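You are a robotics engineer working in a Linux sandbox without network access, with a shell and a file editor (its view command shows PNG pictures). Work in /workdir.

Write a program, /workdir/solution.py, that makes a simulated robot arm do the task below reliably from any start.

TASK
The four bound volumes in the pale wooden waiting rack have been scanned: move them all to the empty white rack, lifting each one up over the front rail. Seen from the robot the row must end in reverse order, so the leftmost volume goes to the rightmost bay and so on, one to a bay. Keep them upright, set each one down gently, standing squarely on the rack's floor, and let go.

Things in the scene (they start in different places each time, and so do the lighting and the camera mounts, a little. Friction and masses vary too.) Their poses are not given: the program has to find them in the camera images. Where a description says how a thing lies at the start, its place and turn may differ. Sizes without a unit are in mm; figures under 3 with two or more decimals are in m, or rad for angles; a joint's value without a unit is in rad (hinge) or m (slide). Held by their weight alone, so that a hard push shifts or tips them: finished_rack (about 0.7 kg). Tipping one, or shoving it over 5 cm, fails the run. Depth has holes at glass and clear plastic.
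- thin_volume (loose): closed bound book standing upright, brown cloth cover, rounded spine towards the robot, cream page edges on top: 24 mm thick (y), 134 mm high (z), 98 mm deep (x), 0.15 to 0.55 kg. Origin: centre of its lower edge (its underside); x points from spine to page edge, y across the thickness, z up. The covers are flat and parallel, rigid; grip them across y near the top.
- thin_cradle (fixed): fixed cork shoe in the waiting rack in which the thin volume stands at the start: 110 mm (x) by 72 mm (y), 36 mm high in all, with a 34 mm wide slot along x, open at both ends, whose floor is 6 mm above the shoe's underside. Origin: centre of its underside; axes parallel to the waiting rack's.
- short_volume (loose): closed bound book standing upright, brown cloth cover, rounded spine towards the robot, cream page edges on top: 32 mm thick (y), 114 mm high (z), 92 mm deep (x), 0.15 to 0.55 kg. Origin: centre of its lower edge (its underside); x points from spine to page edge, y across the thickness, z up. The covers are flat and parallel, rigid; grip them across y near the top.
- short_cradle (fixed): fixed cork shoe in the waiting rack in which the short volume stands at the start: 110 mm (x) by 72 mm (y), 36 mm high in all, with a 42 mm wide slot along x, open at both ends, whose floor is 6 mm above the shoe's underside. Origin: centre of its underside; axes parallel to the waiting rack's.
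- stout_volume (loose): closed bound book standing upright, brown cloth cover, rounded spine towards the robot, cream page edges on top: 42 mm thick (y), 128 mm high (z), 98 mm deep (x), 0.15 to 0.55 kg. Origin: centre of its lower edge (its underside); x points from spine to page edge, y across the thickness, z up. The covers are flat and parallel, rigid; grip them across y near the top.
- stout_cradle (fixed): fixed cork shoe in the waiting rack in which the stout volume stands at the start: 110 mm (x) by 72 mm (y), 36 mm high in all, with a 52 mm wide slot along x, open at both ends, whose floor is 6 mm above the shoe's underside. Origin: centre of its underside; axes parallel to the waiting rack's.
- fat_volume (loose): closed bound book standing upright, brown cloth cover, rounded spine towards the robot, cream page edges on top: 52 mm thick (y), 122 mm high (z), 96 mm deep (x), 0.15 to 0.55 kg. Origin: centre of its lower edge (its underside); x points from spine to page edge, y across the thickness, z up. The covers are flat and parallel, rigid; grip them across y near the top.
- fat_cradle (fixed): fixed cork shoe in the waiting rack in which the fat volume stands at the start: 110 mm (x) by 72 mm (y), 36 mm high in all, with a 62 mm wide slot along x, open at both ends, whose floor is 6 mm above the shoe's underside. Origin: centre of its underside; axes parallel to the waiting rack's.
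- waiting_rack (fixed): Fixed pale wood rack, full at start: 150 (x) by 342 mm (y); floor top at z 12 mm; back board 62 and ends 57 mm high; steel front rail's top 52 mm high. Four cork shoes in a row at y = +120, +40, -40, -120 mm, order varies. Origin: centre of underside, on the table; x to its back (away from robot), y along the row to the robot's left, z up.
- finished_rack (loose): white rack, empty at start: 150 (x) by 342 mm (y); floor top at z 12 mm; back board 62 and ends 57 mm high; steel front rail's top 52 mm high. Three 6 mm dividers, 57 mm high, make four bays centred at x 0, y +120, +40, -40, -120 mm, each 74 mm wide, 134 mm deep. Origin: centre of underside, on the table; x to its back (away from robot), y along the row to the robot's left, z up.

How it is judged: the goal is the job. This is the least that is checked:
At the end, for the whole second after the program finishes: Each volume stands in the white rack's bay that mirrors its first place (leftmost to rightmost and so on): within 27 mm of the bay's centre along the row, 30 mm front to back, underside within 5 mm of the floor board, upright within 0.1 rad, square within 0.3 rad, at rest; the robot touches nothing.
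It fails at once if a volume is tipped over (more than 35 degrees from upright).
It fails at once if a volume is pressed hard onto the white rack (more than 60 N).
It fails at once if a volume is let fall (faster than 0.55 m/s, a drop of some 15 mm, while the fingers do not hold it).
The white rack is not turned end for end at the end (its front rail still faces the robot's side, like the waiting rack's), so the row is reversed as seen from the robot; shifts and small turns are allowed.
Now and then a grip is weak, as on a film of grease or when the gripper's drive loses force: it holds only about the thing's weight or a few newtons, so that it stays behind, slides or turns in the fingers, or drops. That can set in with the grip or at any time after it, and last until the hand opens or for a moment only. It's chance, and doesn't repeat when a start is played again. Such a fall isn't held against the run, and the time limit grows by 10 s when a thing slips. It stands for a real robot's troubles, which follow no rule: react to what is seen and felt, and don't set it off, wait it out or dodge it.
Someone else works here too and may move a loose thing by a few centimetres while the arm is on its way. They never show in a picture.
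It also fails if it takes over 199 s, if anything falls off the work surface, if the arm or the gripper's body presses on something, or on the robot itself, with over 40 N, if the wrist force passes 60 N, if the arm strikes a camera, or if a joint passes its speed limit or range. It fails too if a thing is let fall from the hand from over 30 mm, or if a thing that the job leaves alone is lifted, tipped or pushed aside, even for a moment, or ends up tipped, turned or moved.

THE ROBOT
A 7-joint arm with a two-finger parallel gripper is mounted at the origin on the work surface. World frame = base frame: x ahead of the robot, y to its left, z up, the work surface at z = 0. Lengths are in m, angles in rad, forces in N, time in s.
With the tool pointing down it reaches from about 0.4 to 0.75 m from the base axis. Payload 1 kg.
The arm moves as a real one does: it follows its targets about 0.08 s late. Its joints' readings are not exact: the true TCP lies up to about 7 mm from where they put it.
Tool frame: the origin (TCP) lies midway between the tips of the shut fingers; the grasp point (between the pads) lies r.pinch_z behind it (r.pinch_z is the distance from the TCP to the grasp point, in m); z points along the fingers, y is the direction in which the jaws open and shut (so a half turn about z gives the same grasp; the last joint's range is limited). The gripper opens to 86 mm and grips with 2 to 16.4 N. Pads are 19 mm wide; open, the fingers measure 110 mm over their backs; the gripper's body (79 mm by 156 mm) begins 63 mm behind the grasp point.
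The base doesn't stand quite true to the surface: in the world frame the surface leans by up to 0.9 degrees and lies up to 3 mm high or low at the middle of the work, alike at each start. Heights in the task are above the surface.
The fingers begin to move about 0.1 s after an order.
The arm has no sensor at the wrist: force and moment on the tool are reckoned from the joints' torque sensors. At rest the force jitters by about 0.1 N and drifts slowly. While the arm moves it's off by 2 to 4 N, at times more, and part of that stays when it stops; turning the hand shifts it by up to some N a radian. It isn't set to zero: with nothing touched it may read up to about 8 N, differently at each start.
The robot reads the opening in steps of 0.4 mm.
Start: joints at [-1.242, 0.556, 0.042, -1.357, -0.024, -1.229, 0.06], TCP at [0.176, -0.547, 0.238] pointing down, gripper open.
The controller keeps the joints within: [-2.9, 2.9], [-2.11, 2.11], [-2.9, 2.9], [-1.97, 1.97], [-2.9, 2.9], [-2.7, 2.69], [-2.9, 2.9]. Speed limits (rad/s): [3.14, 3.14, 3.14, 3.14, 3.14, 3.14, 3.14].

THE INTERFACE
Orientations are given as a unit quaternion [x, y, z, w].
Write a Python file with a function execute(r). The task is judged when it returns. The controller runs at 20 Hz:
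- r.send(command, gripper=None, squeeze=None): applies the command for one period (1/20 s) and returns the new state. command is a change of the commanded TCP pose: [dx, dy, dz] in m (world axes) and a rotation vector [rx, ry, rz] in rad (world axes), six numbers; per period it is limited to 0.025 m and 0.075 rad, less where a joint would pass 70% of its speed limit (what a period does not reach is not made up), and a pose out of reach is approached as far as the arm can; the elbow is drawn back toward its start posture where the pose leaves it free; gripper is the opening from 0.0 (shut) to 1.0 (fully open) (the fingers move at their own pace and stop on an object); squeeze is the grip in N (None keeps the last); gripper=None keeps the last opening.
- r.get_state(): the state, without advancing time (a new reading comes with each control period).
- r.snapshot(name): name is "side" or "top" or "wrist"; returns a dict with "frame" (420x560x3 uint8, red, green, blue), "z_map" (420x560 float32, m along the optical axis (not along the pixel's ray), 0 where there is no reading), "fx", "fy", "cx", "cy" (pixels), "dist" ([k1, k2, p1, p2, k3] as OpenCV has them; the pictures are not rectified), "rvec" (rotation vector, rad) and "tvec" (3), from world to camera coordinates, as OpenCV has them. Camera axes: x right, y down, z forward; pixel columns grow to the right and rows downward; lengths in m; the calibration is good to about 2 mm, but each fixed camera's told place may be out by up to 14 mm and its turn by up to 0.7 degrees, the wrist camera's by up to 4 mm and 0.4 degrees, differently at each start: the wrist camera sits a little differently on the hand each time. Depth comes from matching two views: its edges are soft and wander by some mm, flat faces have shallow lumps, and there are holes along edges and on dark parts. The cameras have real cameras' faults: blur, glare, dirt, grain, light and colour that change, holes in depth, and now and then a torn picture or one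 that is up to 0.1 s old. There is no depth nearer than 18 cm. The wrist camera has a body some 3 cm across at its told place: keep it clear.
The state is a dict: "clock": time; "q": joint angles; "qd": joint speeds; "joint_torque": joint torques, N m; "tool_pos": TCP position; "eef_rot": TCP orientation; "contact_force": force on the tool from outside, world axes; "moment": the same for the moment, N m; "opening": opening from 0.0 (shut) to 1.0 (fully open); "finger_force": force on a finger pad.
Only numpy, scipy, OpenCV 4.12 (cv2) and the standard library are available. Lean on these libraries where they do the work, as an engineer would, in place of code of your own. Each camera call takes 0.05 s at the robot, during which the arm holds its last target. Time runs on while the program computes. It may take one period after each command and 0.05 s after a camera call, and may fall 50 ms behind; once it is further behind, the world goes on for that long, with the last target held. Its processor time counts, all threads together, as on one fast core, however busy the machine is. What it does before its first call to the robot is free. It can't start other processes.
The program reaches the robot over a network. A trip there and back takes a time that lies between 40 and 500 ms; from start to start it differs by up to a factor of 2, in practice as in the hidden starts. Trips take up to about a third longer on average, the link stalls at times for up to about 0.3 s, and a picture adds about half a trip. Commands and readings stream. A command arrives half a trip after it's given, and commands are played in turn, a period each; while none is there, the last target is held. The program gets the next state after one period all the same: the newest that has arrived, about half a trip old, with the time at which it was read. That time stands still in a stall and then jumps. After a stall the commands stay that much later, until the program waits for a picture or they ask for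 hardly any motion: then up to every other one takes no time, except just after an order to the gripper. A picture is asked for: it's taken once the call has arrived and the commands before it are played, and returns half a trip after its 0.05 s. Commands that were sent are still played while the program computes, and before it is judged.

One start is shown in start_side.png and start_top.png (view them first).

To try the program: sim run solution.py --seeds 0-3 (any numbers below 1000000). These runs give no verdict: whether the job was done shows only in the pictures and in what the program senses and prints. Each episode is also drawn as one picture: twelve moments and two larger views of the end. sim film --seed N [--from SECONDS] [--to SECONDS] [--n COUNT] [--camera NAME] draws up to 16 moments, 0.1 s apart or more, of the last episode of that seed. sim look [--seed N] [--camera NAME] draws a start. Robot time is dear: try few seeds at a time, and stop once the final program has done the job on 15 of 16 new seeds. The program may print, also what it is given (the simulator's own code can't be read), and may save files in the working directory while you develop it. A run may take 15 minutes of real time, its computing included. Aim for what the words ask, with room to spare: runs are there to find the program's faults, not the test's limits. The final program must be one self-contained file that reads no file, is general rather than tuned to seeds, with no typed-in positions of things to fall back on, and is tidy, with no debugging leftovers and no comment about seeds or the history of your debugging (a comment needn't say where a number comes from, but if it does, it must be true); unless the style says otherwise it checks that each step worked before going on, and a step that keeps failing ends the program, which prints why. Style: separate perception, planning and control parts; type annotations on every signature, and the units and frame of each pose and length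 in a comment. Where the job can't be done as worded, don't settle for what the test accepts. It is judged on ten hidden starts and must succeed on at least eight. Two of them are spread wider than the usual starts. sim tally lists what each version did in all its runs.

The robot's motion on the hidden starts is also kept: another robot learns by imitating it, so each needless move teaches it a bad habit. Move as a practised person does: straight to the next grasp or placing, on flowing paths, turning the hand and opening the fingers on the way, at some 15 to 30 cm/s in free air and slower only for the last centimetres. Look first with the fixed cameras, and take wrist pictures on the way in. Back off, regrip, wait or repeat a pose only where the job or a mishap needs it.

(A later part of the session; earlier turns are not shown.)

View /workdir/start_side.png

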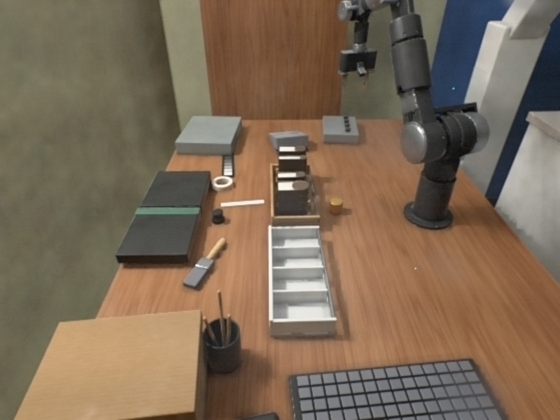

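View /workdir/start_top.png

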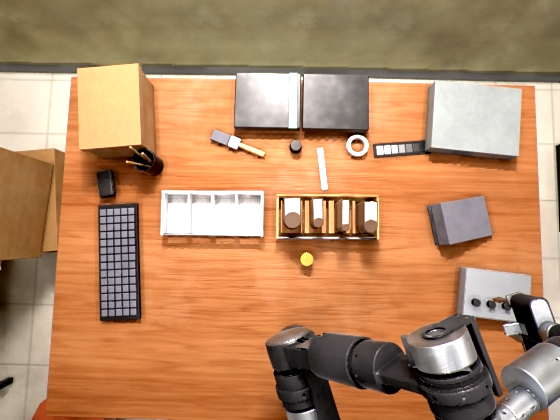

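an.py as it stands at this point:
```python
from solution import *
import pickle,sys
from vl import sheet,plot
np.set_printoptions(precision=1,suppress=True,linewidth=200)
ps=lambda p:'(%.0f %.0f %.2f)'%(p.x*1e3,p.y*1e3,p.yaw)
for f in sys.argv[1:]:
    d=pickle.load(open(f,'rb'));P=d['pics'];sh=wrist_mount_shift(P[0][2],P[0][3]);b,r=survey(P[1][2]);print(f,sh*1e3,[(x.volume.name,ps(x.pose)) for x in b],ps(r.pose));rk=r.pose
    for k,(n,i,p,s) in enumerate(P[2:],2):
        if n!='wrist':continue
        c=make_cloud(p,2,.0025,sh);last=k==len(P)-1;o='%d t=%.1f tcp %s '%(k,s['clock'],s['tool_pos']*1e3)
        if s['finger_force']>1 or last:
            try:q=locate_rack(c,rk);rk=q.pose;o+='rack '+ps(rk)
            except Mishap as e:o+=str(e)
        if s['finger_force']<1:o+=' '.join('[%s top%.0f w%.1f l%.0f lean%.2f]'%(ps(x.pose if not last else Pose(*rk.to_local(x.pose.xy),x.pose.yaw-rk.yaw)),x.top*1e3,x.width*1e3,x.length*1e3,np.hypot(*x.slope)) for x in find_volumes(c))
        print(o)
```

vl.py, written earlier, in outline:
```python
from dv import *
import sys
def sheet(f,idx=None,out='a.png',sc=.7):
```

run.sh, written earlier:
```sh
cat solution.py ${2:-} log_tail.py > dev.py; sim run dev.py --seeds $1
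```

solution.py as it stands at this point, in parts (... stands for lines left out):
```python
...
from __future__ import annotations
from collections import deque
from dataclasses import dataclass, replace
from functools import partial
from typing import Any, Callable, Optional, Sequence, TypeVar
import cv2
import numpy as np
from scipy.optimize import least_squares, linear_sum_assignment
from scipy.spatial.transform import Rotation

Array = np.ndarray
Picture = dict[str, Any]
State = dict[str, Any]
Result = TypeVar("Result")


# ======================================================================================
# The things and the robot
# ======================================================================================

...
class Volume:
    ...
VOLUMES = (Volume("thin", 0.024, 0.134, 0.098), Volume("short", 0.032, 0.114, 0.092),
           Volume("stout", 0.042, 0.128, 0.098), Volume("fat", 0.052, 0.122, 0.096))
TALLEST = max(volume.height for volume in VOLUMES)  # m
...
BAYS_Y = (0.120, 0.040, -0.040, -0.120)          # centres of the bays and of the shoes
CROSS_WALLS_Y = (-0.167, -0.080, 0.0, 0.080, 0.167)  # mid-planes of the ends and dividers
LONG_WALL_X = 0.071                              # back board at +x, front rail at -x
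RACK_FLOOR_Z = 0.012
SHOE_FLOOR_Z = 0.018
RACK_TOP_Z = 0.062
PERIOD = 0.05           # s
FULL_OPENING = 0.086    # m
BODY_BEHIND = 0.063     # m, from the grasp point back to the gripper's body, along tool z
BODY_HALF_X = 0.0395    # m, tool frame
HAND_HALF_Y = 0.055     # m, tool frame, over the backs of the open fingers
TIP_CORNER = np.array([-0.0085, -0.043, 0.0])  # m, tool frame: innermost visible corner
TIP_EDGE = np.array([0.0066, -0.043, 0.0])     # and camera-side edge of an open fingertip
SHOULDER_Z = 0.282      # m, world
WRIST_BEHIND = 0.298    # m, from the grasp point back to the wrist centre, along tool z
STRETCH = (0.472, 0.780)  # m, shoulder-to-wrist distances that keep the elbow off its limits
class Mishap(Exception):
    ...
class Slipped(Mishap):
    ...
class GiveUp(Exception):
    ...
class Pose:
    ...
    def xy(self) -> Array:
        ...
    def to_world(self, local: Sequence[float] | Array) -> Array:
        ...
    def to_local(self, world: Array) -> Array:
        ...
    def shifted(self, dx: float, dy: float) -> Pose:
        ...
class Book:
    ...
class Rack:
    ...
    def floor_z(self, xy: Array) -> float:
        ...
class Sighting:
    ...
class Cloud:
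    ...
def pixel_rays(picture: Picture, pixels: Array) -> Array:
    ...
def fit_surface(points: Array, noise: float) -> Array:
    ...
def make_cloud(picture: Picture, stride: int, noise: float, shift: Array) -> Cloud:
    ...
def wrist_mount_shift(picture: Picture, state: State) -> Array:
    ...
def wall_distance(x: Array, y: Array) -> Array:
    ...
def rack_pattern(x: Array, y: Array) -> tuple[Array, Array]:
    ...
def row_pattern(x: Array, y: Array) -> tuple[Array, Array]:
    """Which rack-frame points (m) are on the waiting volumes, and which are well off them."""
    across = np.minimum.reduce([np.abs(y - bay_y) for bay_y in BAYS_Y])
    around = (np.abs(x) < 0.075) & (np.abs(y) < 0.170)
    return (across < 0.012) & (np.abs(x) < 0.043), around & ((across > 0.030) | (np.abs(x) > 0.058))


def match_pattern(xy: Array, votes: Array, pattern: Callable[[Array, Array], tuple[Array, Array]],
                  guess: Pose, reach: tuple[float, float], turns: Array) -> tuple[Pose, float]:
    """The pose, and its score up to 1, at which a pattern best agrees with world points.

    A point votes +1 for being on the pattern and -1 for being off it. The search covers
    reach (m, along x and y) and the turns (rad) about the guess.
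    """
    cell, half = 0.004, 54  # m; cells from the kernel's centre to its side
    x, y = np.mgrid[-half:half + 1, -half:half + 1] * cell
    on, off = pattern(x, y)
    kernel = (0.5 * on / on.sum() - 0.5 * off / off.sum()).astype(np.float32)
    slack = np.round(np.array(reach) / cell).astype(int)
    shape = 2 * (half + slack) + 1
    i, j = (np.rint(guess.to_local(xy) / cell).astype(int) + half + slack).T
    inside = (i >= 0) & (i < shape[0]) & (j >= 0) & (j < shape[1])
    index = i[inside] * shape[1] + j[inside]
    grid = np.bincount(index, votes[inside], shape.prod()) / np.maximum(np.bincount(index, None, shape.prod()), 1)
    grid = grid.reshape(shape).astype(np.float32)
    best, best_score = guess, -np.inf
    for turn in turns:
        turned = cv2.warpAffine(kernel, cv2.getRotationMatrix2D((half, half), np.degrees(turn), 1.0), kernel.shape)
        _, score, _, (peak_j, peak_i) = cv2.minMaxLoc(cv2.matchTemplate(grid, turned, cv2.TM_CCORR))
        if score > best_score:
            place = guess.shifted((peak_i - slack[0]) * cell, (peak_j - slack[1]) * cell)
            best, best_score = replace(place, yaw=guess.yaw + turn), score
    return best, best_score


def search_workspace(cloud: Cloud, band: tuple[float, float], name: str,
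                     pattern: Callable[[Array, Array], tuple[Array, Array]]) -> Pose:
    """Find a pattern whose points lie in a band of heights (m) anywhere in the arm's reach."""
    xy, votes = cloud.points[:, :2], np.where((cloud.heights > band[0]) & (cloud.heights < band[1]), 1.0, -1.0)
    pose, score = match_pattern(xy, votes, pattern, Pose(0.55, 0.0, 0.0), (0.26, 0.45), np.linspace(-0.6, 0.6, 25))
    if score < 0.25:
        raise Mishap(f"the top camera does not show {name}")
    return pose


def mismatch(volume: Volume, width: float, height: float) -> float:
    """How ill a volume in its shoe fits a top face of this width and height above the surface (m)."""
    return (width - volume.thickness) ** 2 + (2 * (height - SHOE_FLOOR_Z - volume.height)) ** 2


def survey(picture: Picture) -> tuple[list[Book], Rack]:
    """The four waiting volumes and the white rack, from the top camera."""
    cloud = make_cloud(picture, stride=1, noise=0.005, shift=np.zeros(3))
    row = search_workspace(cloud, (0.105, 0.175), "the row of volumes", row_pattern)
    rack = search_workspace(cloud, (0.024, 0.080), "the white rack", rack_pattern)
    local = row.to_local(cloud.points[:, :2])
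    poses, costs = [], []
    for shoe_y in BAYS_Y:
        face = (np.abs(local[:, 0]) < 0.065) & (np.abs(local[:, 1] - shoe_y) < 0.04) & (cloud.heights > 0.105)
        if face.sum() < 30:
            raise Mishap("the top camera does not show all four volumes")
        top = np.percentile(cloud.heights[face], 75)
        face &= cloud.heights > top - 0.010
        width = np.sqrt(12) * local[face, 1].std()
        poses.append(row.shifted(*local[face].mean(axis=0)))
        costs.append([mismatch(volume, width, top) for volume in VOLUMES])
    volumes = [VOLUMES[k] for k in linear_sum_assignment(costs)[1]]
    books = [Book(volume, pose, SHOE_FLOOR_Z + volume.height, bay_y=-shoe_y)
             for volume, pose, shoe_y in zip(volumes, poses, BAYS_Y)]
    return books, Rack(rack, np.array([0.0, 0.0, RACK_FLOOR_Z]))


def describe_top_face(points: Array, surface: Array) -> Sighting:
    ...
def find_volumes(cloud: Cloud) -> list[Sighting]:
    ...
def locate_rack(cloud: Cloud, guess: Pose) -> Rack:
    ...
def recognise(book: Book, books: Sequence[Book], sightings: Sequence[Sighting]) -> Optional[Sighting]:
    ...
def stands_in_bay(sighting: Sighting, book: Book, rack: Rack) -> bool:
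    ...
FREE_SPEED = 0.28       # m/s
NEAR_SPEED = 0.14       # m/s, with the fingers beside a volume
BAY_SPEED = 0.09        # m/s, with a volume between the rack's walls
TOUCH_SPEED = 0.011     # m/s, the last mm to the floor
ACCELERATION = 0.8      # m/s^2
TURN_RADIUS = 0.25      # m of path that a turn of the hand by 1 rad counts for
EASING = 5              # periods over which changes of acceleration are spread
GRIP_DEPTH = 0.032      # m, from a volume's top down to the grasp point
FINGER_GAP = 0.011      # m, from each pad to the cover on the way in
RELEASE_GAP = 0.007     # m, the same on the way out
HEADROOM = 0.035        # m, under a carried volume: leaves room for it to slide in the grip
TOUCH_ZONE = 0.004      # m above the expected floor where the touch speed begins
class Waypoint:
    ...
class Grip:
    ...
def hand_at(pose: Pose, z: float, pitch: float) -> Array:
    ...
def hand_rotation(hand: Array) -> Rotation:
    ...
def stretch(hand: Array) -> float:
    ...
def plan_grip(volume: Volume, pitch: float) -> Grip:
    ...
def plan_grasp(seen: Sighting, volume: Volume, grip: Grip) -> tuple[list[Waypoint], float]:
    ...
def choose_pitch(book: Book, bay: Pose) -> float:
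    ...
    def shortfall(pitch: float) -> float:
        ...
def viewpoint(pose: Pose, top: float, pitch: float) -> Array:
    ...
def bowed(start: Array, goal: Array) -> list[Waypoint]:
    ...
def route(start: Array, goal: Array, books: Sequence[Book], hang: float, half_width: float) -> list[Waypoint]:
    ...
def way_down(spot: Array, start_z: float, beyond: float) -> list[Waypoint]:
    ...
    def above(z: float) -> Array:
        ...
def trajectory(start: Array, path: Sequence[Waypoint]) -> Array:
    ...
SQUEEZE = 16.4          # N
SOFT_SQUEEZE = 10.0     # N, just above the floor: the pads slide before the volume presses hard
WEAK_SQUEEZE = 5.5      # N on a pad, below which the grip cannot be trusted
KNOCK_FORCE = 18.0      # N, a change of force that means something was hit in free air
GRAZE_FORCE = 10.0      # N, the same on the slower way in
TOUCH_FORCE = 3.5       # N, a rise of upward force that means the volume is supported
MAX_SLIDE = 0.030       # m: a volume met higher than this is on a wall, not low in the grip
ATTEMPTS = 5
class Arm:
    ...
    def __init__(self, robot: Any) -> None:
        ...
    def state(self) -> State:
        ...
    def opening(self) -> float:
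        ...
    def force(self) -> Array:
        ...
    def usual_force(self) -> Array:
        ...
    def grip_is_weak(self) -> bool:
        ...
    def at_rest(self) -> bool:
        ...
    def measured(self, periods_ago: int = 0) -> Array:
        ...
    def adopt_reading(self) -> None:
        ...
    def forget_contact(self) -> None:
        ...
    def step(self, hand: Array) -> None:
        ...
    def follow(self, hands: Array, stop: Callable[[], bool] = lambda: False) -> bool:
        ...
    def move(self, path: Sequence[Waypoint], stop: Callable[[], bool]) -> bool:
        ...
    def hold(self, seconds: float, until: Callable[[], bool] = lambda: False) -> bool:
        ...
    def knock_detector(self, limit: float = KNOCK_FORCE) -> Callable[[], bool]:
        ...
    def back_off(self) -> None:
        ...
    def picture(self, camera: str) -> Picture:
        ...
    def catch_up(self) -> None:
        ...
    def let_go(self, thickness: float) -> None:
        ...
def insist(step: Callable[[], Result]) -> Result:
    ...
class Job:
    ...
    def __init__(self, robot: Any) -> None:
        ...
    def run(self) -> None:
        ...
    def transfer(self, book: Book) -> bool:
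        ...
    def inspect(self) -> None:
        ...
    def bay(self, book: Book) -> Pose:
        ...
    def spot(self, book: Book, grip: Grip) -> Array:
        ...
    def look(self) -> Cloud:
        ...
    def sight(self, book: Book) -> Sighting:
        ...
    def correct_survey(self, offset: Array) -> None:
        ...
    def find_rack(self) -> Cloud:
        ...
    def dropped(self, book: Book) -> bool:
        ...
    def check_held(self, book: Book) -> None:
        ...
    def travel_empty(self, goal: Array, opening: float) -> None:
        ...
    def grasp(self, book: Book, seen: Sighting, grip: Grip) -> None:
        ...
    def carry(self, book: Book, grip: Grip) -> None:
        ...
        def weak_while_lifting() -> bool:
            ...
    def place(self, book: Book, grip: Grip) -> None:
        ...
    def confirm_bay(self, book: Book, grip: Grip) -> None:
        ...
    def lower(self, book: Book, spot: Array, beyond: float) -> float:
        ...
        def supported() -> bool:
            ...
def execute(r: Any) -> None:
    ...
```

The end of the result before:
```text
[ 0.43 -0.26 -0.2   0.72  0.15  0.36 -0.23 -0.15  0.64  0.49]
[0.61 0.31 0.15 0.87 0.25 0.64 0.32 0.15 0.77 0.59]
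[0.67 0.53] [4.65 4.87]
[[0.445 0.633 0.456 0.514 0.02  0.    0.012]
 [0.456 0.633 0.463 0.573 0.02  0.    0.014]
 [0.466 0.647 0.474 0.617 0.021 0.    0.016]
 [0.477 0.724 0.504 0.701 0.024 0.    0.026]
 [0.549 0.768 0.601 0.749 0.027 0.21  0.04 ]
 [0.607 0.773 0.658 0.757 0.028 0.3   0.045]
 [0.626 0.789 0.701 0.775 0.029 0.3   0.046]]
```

```bash
cd /workdir; python3 - <<'E'
s=open('solution.py').read()
def rep(a,b):
    global s
    assert s.count(a)==1,a
    s=s.replace(a,b)
a=s.index("def search_workspace");b=s.index("def mismatch")
s=s[:a]+'''def search_workspace(cloud: Cloud, marked: Array, pattern: Pattern, name: str) -> Pose:
    """Find a pattern made of the cloud's marked points anywhere in the arm's reach."""
    workspace, reach = Pose(0.55, 0.0, 0.0), (0.26, 0.45)  # world; m along x and y
    pose, score = match_pattern(cloud.points[:, :2], np.where(marked, 1.0, -1.0), pattern,
                                workspace, reach, np.linspace(-0.6, 0.6, 25))
    if score < 0.33:
        raise Mishap(f"the top camera does not show {name}")
    return pose


'''+s[b:]
rep('''    row = search_workspace(cloud, (0.105, 0.175), "the row of volumes", row_pattern)
    rack = search_workspace(cloud, (0.024, 0.080), "the white rack", rack_pattern)
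    local = row.to_local(cloud.points[:, :2])
''','''    row = search_workspace(cloud, (cloud.heights > 0.105) & (cloud.heights < 0.175), row_pattern, "the volumes")
    local = row.to_local(cloud.points[:, :2])
    elsewhere = np.any(np.abs(local) > (0.090, 0.178), axis=1)  # than in the waiting rack
    walls = elsewhere & (cloud.heights > 0.024) & (cloud.heights < 0.080)
    rack = search_workspace(cloud, walls, rack_pattern, "the white rack")
''')
rep('''pattern: Callable[[Array, Array], tuple[Array, Array]],
                  guess: Pose, reach: tuple[float, float], turns: Array)''','''pattern: Pattern, guess: Pose,
                  reach: tuple[float, float], turns: Array)''')
rep('Result = TypeVar','Pattern = Callable[[Array, Array], tuple[Array, Array]]\nResult = TypeVar')
open('solution.py','w').write(s)
E
cat > inj2.py <<'E'


# ---- fault injection (development only) ----
def choose_pitch(book, bay): return {0.12:-0.24,-0.12:0.27}.get(round(book.bay_y,2),0.0)
_spot=Job.spot; _seen=set()
def _bad(self, book, grip):
    h=_spot(self,book,grip); k=round(book.bay_y,2)
    if k in (0.04,-0.04) and k not in _seen:
        _seen.add(k); print('offset',book.volume.name,k,round(self.arm.state['clock'],1))
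        h[:2]=self.bay(book).to_world([0.028,0] if k>0 else [0,-0.03*np.sign(self.rack.pose.y)])
    return h
Job.spot=_bad
E
bash run.sh 19-20 inj2.py
```

```text
seed 19: ran (51.73 s, 0.19 s of it while the program computed)
  peaks (forces smoothed over 0.04 s; joint_speed as a share of its limit): {'wrist_N': 24.17, 'joint_speed': 0.25}
  printed:
    mishap: the stout volume slipped out of the hand
    offset thin 0.04 22.4
    mishap: the thin volume came down on a wall
    offset short -0.04 34.5
    mishap: the short volume came down on a wall
    done: the four volumes stand in the white rack in reverse order
    log /workdir/data/r9218673289.pkl
seed 20: ran (59.42 s, 0.09 s of it while the program computed)
  peaks (forces smoothed over 0.04 s; joint_speed as a share of its limit): {'wrist_N': 24.92, 'joint_speed': 0.31}; upsets: ['finished_rack was moved 26 mm at 7.0 s']
  printed:
    offset short 0.04 20.6
    mishap: the short volume came down on a wall
    offset thin -0.04 33.1
    mishap: the thin volume came down on a wall
    mishap: the thin volume came down on a wall
    mishap: the thin volume came down on a wall
    mishap: the thin volume is not seen standing
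    mishap: the thin volume is seen only in part or from the side
    mishap: the thin volume is not seen standing
    mishap: the thin volume is not seen standing
    mishap: the thin volume is not seen standing
    stopped: 5 tries failed, the last because the thin volume is not seen standing
    log /workdir/data/r9218708257.pkl
seed 19 drawn, picture: /workdir/pics/film_25_19.png
seed 20 drawn, picture: /workdir/pics/film_25_20.png
2 run
```

```bash
cd /workdir; python3 an.py data/r9218673289.pkl data/r9218708257.pkl| cut -c1-300; python3 -c "
from vl import *
plot('data/r9218708257.pkl','b.png',18,45);plot('data/r9218673289.pkl','c.png',3,40);sheet('data/r9218708257.pkl',[6,7,9,10,11,12,14,15])"
```

View /workdir/a.png

View /workdir/b.png

View /workdir/c.png

```text
data/r9218673289.pkl [2.3 0.8 0. ] [('fat', '(582 -92 -0.15)'), ('short', '(555 -169 -0.15)'), ('thin', '(554 -249 -0.15)'), ('stout', '(541 -325 -0.15)')] (410 268 0.00)
2 t=3.0 tcp [ 491.7 -319.2  217.9] [(525 -334 -0.14) top146 w40.2 l91 lean0.05] [(542 -256 -0.12) top152 w23.7 l82 lean0.03] [(541 -179 -0.15) top133 w32.6 l84 lean0.04]
3 t=6.1 tcp [ 471.7 -325.2  215.3] [(524 -333 -0.14) top146 w40.0 l91 lean0.05] [(536 -255 -0.14) top153 w23.7 l91 lean0.03] [(541 -179 -0.14) top133 w32.5 l85 lean0.04]
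4 t=11.5 tcp [360.7 342.  194.2] rack (387 252 0.01)
5 t=12.7 tcp [389.8 371.9 148.3] rack (388 253 0.01)
6 t=17.7 tcp [ 501.  -249.1  221.6] [(536 -255 -0.13) top153 w23.1 l92 lean0.05] [(541 -179 -0.13) top133 w31.3 l84 lean0.04] [(563 -101 -0.14) top142 w51.6 l88 lean0.05]
7 t=22.4 tcp [352.9 256.9 200.2] rack (387 252 0.01)
8 t=25.4 tcp [353.5 257.9 215.6] rack (405 254 -0.02)
9 t=30.3 tcp [ 505.9 -173.6  202.2] [(540 -179 -0.14) top133 w30.6 l84 lean0.05] [(562 -101 -0.12) top141 w50.9 l88 lean0.05]
10 t=34.5 tcp [368.7 178.8 180.7] rack (408 255 -0.04)
11 t=37.1 tcp [368.6 179.3 194.6] rack (407 255 -0.04)
12 t=42.9 tcp [544.3 -97.3 209.9] [(564 -101 -0.15) top142 w50.5 l89 lean0.05]
13 t=46.3 tcp [364.   99.9 193.7] rack (408 254 -0.04)
14 t=50.3 tcp [372.  253.3 253.7] rack (406 254 -0.03)[(-4 -122 -0.03) top135 w51.0 l86 lean0.05] [(-5 -40 0.00) top126 w31.1 l83 lean0.04] [(1 122 0.01) top138 w42.0 l87 lean0.05] [(16 40 0.01) top144 w23.6 l91 lean0.04]
data/r9218708257.pkl [0.6 0.8 0. ] [('stout', '(463 -96 0.00)'), ('thin', '(460 -176 0.00)'), ('short', '(454 -257 0.00)'), ('fat', '(460 -334 0.00)')] (454 172 0.15)
2 t=3.0 tcp [ 408.1 -334.9  212.3] [(454 -321 -0.02) top141 w49.9 l90 lean0.06] [(458 -165 -0.01) top153 w24.9 l94 lean0.12] [(457 -245 0.02) top133 w32.3 l86 lean0.05]
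3 t=8.1 tcp [403.9 260.5 191.1] rack (425 195 0.15)
4 t=9.4 tcp [411.1 316.9 143.7] rack (414 274 0.15)
5 t=15.8 tcp [ 421.2 -245.5  201.9] [(456 -245 0.03) top133 w30.9 l86 lean0.06] [(458 -165 -0.02) top153 w24.1 l92 lean0.04] [(462 -92 -0.10) top148 w35.0 l95 lean0.05]
6 t=20.6 tcp [377.9 272.  179.6] rack (413 278 0.15)
7 t=23.7 tcp [378.6 273.1 195.4] rack (432 282 0.07)
8 t=28.9 tcp [ 421.4 -165.   221.9] [(457 -165 -0.02) top152 w22.5 l90 lean0.06] [(461 -86 0.01) top147 w41.7 l91 lean0.05]
9 t=33.1 tcp [400.  204.3 199.4] rack (439 284 0.05)
10 t=35.9 tcp [401.3 204.  214.5] rack (438 284 0.05)
11 t=38.5 tcp [401.4 204.6 229.5] rack (437 287 0.05)
12 t=41.4 tcp [401.1 205.1 244.8] rack (437 211 0.05)
13 t=45.7 tcp [443.5 -86.8 215.5] [(462 -87 -0.01) top147 w41.0 l90 lean0.05]
14 t=48.8 tcp [406.   51.8 193.4] rack (434 211 0.00)
15 t=52.8 tcp [397.7 209.5 254. ] [(391 406 0.02) top120 w51.9 l89 lean0.06] [(431 89 0.00) top139 w43.8 l89 lean0.05] [(464 173 0.04) top168 w24.9 l106 lean0.18]
16 t=53.8 tcp [395.  168.8 213. ] [(431 90 0.00) top139 w41.1 l90 lean0.06]
17 t=54.7 tcp [394.5 167.6 236.6] [(392 387 -0.14) top120 w21.5 l90 lean0.22] [(430 90 0.00) top139 w41.7 l90 lean0.05]
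18 t=56.3 tcp [357.5 389.4 239. ] [(389 406 0.01) top120 w50.0 l90 lean0.06] [(404 282 -0.12) top112 w33.9 l71 lean0.77]
19 t=57.2 tcp [356.7 390.7 262.6] [(390 405 0.02) top120 w50.3 l88 lean0.06] [(403 282 -0.02) top111 w29.5 l73 lean0.76]
20 t=58.0 tcp [356.5 390.7 288.7] rack (430 209 0.01)[(-39 197 0.01) top120 w50.3 l88 lean0.06] [(-26 74 -0.03) top110 w31.2 l71 lean0.76] [(6 -36 0.08) top160 w17.7 l88 lean2.05]
```

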